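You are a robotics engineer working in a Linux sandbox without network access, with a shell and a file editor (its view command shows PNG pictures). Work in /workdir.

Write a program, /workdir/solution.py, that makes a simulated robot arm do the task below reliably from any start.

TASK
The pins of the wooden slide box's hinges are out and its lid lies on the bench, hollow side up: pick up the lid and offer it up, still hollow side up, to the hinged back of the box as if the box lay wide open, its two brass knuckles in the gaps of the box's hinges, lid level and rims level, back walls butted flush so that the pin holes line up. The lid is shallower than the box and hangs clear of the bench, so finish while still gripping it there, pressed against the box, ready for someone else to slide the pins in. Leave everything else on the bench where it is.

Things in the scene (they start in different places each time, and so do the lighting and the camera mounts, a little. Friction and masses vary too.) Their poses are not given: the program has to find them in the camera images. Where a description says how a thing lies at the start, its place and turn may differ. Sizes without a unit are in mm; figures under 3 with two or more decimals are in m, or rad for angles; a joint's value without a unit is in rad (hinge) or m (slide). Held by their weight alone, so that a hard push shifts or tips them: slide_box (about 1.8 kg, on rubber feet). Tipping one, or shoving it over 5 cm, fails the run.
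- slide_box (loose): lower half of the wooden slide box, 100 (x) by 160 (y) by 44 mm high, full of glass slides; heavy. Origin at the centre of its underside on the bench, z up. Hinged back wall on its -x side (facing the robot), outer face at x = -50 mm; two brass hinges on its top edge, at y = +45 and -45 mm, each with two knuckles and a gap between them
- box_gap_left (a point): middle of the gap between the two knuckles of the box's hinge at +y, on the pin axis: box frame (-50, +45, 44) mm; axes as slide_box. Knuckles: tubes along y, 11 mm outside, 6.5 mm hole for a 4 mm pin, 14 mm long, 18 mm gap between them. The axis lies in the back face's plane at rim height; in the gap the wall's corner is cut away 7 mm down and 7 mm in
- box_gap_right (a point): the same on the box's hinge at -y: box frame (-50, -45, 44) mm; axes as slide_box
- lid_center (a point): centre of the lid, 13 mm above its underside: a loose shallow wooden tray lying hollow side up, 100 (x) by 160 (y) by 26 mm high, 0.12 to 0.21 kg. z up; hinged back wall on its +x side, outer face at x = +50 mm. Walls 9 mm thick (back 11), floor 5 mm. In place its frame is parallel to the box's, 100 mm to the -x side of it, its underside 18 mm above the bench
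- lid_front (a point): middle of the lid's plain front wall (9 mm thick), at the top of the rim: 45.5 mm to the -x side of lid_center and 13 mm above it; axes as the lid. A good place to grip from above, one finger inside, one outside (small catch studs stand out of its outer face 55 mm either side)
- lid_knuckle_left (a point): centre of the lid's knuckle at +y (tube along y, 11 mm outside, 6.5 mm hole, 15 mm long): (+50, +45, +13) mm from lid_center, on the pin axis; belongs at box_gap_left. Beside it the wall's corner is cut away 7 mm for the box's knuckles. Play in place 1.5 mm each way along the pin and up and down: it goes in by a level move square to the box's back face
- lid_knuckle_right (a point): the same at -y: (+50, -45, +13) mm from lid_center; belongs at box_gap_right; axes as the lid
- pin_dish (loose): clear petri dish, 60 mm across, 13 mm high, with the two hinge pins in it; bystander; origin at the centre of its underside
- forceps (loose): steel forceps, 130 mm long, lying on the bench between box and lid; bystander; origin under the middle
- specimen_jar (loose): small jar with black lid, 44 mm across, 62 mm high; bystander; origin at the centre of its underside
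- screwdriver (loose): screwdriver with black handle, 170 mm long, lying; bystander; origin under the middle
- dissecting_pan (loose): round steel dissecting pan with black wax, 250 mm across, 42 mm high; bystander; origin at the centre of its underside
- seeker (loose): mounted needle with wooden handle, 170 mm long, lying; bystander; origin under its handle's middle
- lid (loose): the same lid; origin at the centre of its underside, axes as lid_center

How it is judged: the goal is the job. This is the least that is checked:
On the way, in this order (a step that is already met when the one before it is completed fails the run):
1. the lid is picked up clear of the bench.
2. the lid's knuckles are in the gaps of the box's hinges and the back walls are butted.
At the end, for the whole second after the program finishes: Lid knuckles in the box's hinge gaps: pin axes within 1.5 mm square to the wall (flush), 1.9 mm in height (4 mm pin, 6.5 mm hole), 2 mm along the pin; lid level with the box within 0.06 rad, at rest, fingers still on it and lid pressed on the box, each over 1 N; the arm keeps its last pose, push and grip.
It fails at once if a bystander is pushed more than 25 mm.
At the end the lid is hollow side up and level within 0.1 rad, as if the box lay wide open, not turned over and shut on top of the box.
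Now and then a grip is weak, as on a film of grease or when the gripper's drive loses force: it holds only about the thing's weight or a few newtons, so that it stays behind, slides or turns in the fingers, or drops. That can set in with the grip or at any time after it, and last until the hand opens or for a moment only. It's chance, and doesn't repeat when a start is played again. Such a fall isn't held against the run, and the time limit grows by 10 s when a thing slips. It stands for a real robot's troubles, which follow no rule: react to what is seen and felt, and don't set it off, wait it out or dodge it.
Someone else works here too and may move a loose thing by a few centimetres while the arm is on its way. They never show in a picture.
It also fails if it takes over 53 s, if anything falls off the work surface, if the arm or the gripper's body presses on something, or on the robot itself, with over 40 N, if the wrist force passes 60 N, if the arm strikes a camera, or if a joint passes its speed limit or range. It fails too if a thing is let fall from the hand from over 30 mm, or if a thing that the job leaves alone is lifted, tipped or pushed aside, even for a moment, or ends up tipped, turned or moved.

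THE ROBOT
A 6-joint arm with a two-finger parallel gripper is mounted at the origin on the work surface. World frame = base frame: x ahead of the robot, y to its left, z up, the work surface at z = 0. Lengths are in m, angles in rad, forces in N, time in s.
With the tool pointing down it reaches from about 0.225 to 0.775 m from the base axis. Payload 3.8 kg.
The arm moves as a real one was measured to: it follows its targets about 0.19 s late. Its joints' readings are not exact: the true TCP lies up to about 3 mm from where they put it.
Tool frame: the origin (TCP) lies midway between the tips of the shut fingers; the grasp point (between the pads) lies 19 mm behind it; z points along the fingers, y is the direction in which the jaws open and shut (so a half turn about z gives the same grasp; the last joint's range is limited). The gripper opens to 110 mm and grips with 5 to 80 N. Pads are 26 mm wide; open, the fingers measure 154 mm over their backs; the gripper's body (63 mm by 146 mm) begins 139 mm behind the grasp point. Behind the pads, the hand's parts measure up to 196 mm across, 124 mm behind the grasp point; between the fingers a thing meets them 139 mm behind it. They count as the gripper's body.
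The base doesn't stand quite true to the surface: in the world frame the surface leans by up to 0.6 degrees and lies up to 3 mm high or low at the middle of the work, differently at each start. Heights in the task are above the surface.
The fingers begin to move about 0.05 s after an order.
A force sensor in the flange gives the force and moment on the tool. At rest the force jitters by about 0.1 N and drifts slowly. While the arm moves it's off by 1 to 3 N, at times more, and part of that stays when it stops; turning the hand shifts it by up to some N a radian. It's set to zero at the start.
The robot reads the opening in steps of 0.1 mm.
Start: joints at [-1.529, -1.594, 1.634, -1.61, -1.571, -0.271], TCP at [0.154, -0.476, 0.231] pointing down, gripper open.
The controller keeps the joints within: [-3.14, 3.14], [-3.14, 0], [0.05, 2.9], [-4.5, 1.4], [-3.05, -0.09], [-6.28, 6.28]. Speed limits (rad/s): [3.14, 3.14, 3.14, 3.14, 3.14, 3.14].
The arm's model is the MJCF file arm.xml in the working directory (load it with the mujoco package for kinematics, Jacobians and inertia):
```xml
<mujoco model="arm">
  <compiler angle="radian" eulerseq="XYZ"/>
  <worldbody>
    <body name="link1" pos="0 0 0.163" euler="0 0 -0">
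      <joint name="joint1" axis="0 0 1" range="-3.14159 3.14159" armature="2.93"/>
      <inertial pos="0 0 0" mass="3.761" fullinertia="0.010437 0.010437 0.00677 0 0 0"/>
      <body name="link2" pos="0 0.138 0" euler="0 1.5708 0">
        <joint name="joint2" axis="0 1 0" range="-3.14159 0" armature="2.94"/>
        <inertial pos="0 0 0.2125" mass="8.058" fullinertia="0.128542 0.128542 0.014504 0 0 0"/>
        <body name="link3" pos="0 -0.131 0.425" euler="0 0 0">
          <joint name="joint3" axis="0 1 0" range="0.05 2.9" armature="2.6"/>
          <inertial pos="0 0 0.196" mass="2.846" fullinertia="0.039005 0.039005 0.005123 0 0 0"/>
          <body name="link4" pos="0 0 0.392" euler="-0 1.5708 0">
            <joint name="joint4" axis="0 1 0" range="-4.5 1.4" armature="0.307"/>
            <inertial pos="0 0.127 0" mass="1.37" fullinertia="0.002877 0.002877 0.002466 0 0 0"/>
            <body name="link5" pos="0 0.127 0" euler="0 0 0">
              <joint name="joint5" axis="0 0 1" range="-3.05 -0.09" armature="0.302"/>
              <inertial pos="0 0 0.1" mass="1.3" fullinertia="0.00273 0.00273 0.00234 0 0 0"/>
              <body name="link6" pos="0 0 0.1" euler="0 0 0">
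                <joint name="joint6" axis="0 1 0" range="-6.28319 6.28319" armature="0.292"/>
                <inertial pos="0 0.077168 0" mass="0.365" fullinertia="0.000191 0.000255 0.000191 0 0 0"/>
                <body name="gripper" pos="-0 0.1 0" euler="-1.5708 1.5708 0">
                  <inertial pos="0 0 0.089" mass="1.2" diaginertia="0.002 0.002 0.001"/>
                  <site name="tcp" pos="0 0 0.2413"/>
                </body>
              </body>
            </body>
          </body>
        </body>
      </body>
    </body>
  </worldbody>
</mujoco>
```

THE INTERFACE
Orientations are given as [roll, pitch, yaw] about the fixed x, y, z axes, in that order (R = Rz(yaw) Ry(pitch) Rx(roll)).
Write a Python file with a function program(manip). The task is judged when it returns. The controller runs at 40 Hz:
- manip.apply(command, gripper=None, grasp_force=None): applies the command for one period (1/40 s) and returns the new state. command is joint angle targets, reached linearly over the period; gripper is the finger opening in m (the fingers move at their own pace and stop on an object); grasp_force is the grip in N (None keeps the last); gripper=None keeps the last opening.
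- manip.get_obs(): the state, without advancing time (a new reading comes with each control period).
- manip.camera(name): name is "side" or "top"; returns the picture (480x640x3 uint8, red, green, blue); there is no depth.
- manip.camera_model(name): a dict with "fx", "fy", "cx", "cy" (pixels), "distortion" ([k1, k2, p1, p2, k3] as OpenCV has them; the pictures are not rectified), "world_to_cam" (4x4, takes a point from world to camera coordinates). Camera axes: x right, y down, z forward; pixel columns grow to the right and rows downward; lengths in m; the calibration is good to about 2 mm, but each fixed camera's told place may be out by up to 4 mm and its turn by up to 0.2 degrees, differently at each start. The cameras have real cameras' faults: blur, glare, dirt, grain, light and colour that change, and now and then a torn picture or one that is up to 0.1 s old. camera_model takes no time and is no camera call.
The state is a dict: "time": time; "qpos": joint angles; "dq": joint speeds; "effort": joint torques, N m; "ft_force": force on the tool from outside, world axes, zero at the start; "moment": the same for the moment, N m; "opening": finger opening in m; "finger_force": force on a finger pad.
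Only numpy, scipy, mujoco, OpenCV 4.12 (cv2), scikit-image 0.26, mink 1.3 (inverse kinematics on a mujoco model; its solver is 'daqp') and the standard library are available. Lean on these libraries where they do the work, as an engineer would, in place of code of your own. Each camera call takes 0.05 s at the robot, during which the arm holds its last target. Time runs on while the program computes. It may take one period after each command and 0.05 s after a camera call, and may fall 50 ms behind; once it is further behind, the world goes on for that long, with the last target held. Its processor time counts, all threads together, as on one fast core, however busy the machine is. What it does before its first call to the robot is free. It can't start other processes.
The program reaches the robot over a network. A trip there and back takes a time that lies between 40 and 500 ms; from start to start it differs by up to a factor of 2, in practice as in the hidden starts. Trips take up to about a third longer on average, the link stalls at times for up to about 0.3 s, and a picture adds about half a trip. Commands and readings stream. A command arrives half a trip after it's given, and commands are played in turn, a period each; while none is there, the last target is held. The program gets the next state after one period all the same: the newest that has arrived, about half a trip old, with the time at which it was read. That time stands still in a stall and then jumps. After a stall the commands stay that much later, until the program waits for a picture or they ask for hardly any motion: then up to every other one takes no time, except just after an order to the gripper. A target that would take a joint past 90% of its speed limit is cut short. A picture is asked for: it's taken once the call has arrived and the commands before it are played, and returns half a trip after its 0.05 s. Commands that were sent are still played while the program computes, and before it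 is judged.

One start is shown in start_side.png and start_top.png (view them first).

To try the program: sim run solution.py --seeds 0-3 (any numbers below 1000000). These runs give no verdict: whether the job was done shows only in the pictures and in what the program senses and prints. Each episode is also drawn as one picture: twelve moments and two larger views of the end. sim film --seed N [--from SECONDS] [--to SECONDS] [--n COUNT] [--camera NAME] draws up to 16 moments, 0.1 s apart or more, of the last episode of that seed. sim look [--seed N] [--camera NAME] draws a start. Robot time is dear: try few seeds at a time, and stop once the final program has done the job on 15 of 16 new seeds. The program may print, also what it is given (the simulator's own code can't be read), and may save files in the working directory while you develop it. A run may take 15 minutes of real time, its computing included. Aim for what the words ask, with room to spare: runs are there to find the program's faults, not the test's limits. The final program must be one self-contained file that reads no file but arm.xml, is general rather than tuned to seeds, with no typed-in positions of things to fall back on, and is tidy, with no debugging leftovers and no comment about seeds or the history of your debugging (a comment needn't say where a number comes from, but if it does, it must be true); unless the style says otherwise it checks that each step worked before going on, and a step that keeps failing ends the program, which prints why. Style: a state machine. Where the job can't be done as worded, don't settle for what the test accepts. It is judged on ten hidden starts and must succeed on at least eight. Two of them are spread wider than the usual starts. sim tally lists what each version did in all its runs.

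View /workdir/start_side.png

View /workdir/start_top.png

```bash
cd /workdir; ls -la; cat arm.xml | head -5; sim --help; nproc; python -V
```

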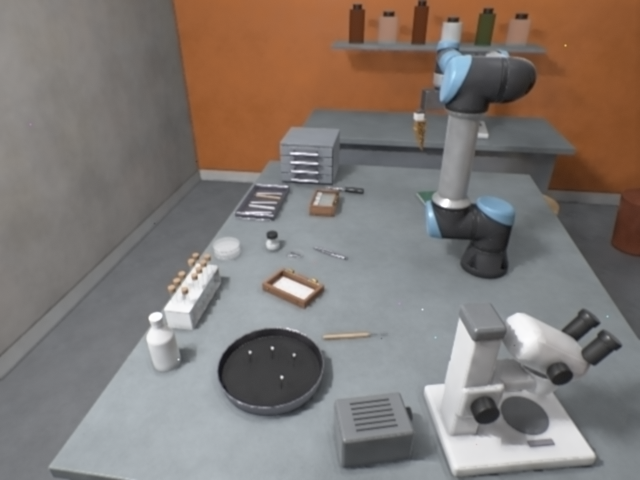

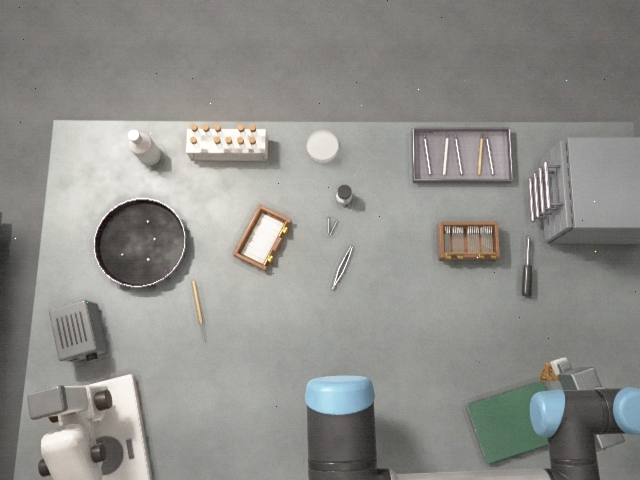

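```text
total 712
drwxr-xr-x  3 agent agent   4096 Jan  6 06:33 .
drwxr-xr-x 23 root  root    4096 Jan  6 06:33 ..
-rw-r--r--  1 agent agent   1907 Jan  1  1970 arm.xml
drwxr-xr-x  2 agent agent   4096 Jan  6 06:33 pics
-rw-r--r--  1 agent agent 300622 Jan  1  1970 start_side.png
-rw-r--r--  1 agent agent 408287 Jan  1  1970 start_top.png
<mujoco model="arm">
  <compiler angle="radian" eulerseq="XYZ"/>
  <worldbody>
    <body name="link1" pos="0 0 0.163" euler="0 0 -0">
      <joint name="joint1" axis="0 0 1" range="-3.14159 3.14159" armature="2.93"/>
usage: sim [-h] {run,look,film,tally} ...

positional arguments:
  {run,look,film,tally}

options:
  -h, --help            show this help message and exit
4
Python 3.13.15
```

```bash
cd /workdir; for c in run look film tally; do sim $c --help; done; ls pics; sim tally
```

```text
usage: sim run [-h] [--seeds SEEDS] [--film] program

positional arguments:
  program

options:
  -h, --help     show this help message and exit
  --seeds SEEDS
  --film
usage: sim look [-h] [--seed SEED] [--camera CAMERA]

options:
  -h, --help       show this help message and exit
  --seed SEED
  --camera CAMERA
usage: sim film [-h] [--seed SEED] [--from START] [--to STOP] [--n N]
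                [--camera CAMERA]

options:
  -h, --help       show this help message and exit
  --seed SEED
  --from START
  --to STOP
  --n N
  --camera CAMERA
usage: sim tally [-h] [program]

positional arguments:
  program

options:
  -h, --help  show this help message and exit
no runs yet
```

```bash
cd /workdir; for s in 0 1 2 3 4 5; do sim look --seed $s; done; ls -la pics
```

```text
picture: /workdir/pics/look_1.png
picture: /workdir/pics/look_2.png
picture: /workdir/pics/look_3.png
picture: /workdir/pics/look_4.png
picture: /workdir/pics/look_5.png
picture: /workdir/pics/look_6.png
total 1816
drwxr-xr-x 2 agent agent   4096 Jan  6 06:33 .
drwxr-xr-x 3 agent agent   4096 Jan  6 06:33 ..
-rw-r--r-- 1 agent agent 295132 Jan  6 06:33 look_1.png
-rw-r--r-- 1 agent agent 288360 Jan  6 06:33 look_2.png
-rw-r--r-- 1 agent agent 287942 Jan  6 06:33 look_3.png
-rw-r--r-- 1 agent agent 299805 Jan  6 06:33 look_4.png
-rw-r--r-- 1 agent agent 348758 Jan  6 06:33 look_5.png
-rw-r--r-- 1 agent agent 314526 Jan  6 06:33 look_6.png
```

```bash
cd /workdir; mkdir -p data; cat > cap.py <<'E'
import numpy as np, pickle, os, time
def program(manip):
    d={'cm':{n:manip.camera_model(n) for n in('top','side')},'top':[],'side':[],'t':[]}
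    d['obs']=manip.get_obs()
    for i in range(3):
        for n in('top','side'):
            d[n].append(manip.camera(n)); d['t'].append(manip.get_obs()['time'])
    k=len(os.listdir('/workdir/data'))
    pickle.dump(d,open('/workdir/data/c%02d.pkl'%k,'wb'))
    print(k,d['t'])
    if k==0: print(d['cm'],d['obs'])
E
time sim run cap.py --seeds 0-11; ls data pics
```

```text
seed 0: ran (2.28 s)
  peaks (forces smoothed over 0.04 s; joint_speed as a share of its limit): {'wrist_N': 0.04, 'joint_speed': 0.0}
  printed:
    3 [0.1333, 0.2667, 0.45, 0.6083, 0.7833, 0.9417]
seed 1: ran (2.25 s)
  peaks (forces smoothed over 0.04 s; joint_speed as a share of its limit): {'wrist_N': 0.03, 'joint_speed': 0.0}
  printed:
    2 [0.1167, 0.2833, 0.4333, 0.6, 0.7583, 0.9167]
seed 2: ran (2.17 s)
  peaks (forces smoothed over 0.04 s; joint_speed as a share of its limit): {'wrist_N': 0.05, 'joint_speed': 0.0}
  printed:
    1 [0.1083, 0.2583, 0.4083, 0.55, 0.7, 0.8417]
seed 3: ran (2.37 s)
  peaks (forces smoothed over 0.04 s; joint_speed as a share of its limit): {'wrist_N': 0.03, 'joint_speed': 0.0}
  printed:
    0 [0.1333, 0.3083, 0.475, 0.6667, 0.85, 1.025]
    {'top': {'fx': 600.9, 'fy': 600.9, 'cx': 331.6, 'cy': 251.7, 'distortion': array([0.0297, 0.    , 0.    , 0.    , 0.    ]), 'world_to_cam': array([[ 0.02294812, -0.99972146, -0.00551316,  0.05224957],
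           [-0.97831338, -0.02132052, -0.20603002,  0.52313404],
           [ 0.20585509,  0.0101216 , -0.97853014,  1.58949425],
           [ 0.        ,  0.        ,  0.        ,  1.        ]])}, 'side': {'fx': 436.02666666666664, 'fy': 436.02666666666664, 'cx': 319.5, 'cy': 239.5, 'distortion': array([-0.05,  0.06,  0.  ,  0.  ,  0.  ]), 'world_to_cam': array([[-0.98695297, -0.16100203, -0.00147785,  0.52515411],
           [-0.0789242 ,  0.49177006, -0.8671408 ,  0.08821766],
           [ 0.14033819, -0.85571055, -0.49806088,  1.42133285],
           [ 0.        ,  0.        ,  0.        ,  1.        ]])}} {'time': 0.0, 'qpos': array([-1.529304, -1.594296,  1.6338  , -1.610304, -1.5708  , -0.271296]), 'dq': array([-2.76884439e-04,  7.32894882e-04,  6.05930159e-05,  6.77729359e-06,
            1.56413338e-04, -4.88269896e-04]), 'effort': array([-2.72232486e-01, -2.33778796e+01, -2.45763269e+01, -2.81558578e+00,
           -6.02725753e-04, -2.94705398e-03]), 'ft_force': array([0., 0., 0.]), 'moment': array([-0.00910867,  0.00142667,  0.00694377]), 'finger_force': 0.0, 'opening': 0.110473}
seed 4: ran (2.28 s)
  peaks (forces smoothed over 0.04 s; joint_speed as a share of its limit): {'wrist_N': 0.02, 'joint_speed': 0.0}
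  printed:
    5 [0.1333, 0.3, 0.4667, 0.6167, 0.7917, 0.9417]
seed 5: ran (2.6 s)
  peaks (forces smoothed over 0.04 s; joint_speed as a share of its limit): {'wrist_N': 0.03, 'joint_speed': 0.0}
  printed:
    4 [0.175, 0.375, 0.6, 0.825, 1.0167, 1.25]
seed 6: ran (2.69 s)
  peaks (forces smoothed over 0.04 s; joint_speed as a share of its limit): {'wrist_N': 0.02, 'joint_speed': 0.0}
  printed:
    6 [0.15, 0.35, 0.5583, 0.7583, 0.95, 1.3417]
seed 7: ran (2.19 s)
  peaks (forces smoothed over 0.04 s; joint_speed as a share of its limit): {'wrist_N': 0.03, 'joint_speed': 0.0}
  printed:
    7 [0.1083, 0.2583, 0.4083, 0.5583, 0.7083, 0.8583]
seed 8: ran (2.42 s)
  peaks (forces smoothed over 0.04 s; joint_speed as a share of its limit): {'wrist_N': 0.03, 'joint_speed': 0.0}
  printed:
    8 [0.1583, 0.3417, 0.5167, 0.7, 0.8833, 1.075]
seed 9: ran (2.49 s)
  peaks (forces smoothed over 0.04 s; joint_speed as a share of its limit): {'wrist_N': 0.03, 'joint_speed': 0.0}
  printed:
    9 [0.1583, 0.3417, 0.55, 0.725, 0.95, 1.1417]
seed 10: ran (2.43 s)
  peaks (forces smoothed over 0.04 s; joint_speed as a share of its limit): {'wrist_N': 0.03, 'joint_speed': 0.0}
  printed:
    11 [0.1333, 0.3083, 0.4833, 0.675, 0.85, 1.0917]
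seed 11: ran (2.3 s)
  peaks (forces smoothed over 0.04 s; joint_speed as a share of its limit): {'wrist_N': 0.02, 'joint_speed': 0.0}
  printed:
    10 [0.1333, 0.2917, 0.4667, 0.6333, 0.7917, 0.9667]
12 run
data:
c00.pkl
c01.pkl
c02.pkl
c03.pkl
c04.pkl
c05.pkl
c06.pkl
c07.pkl
c08.pkl
c09.pkl
c10.pkl
c11.pkl

pics:
look_1.png
look_2.png
look_3.png
look_4.png
look_5.png
look_6.png

real	0m25.929s
user	0m0.032s
sys	0m0.007s
```

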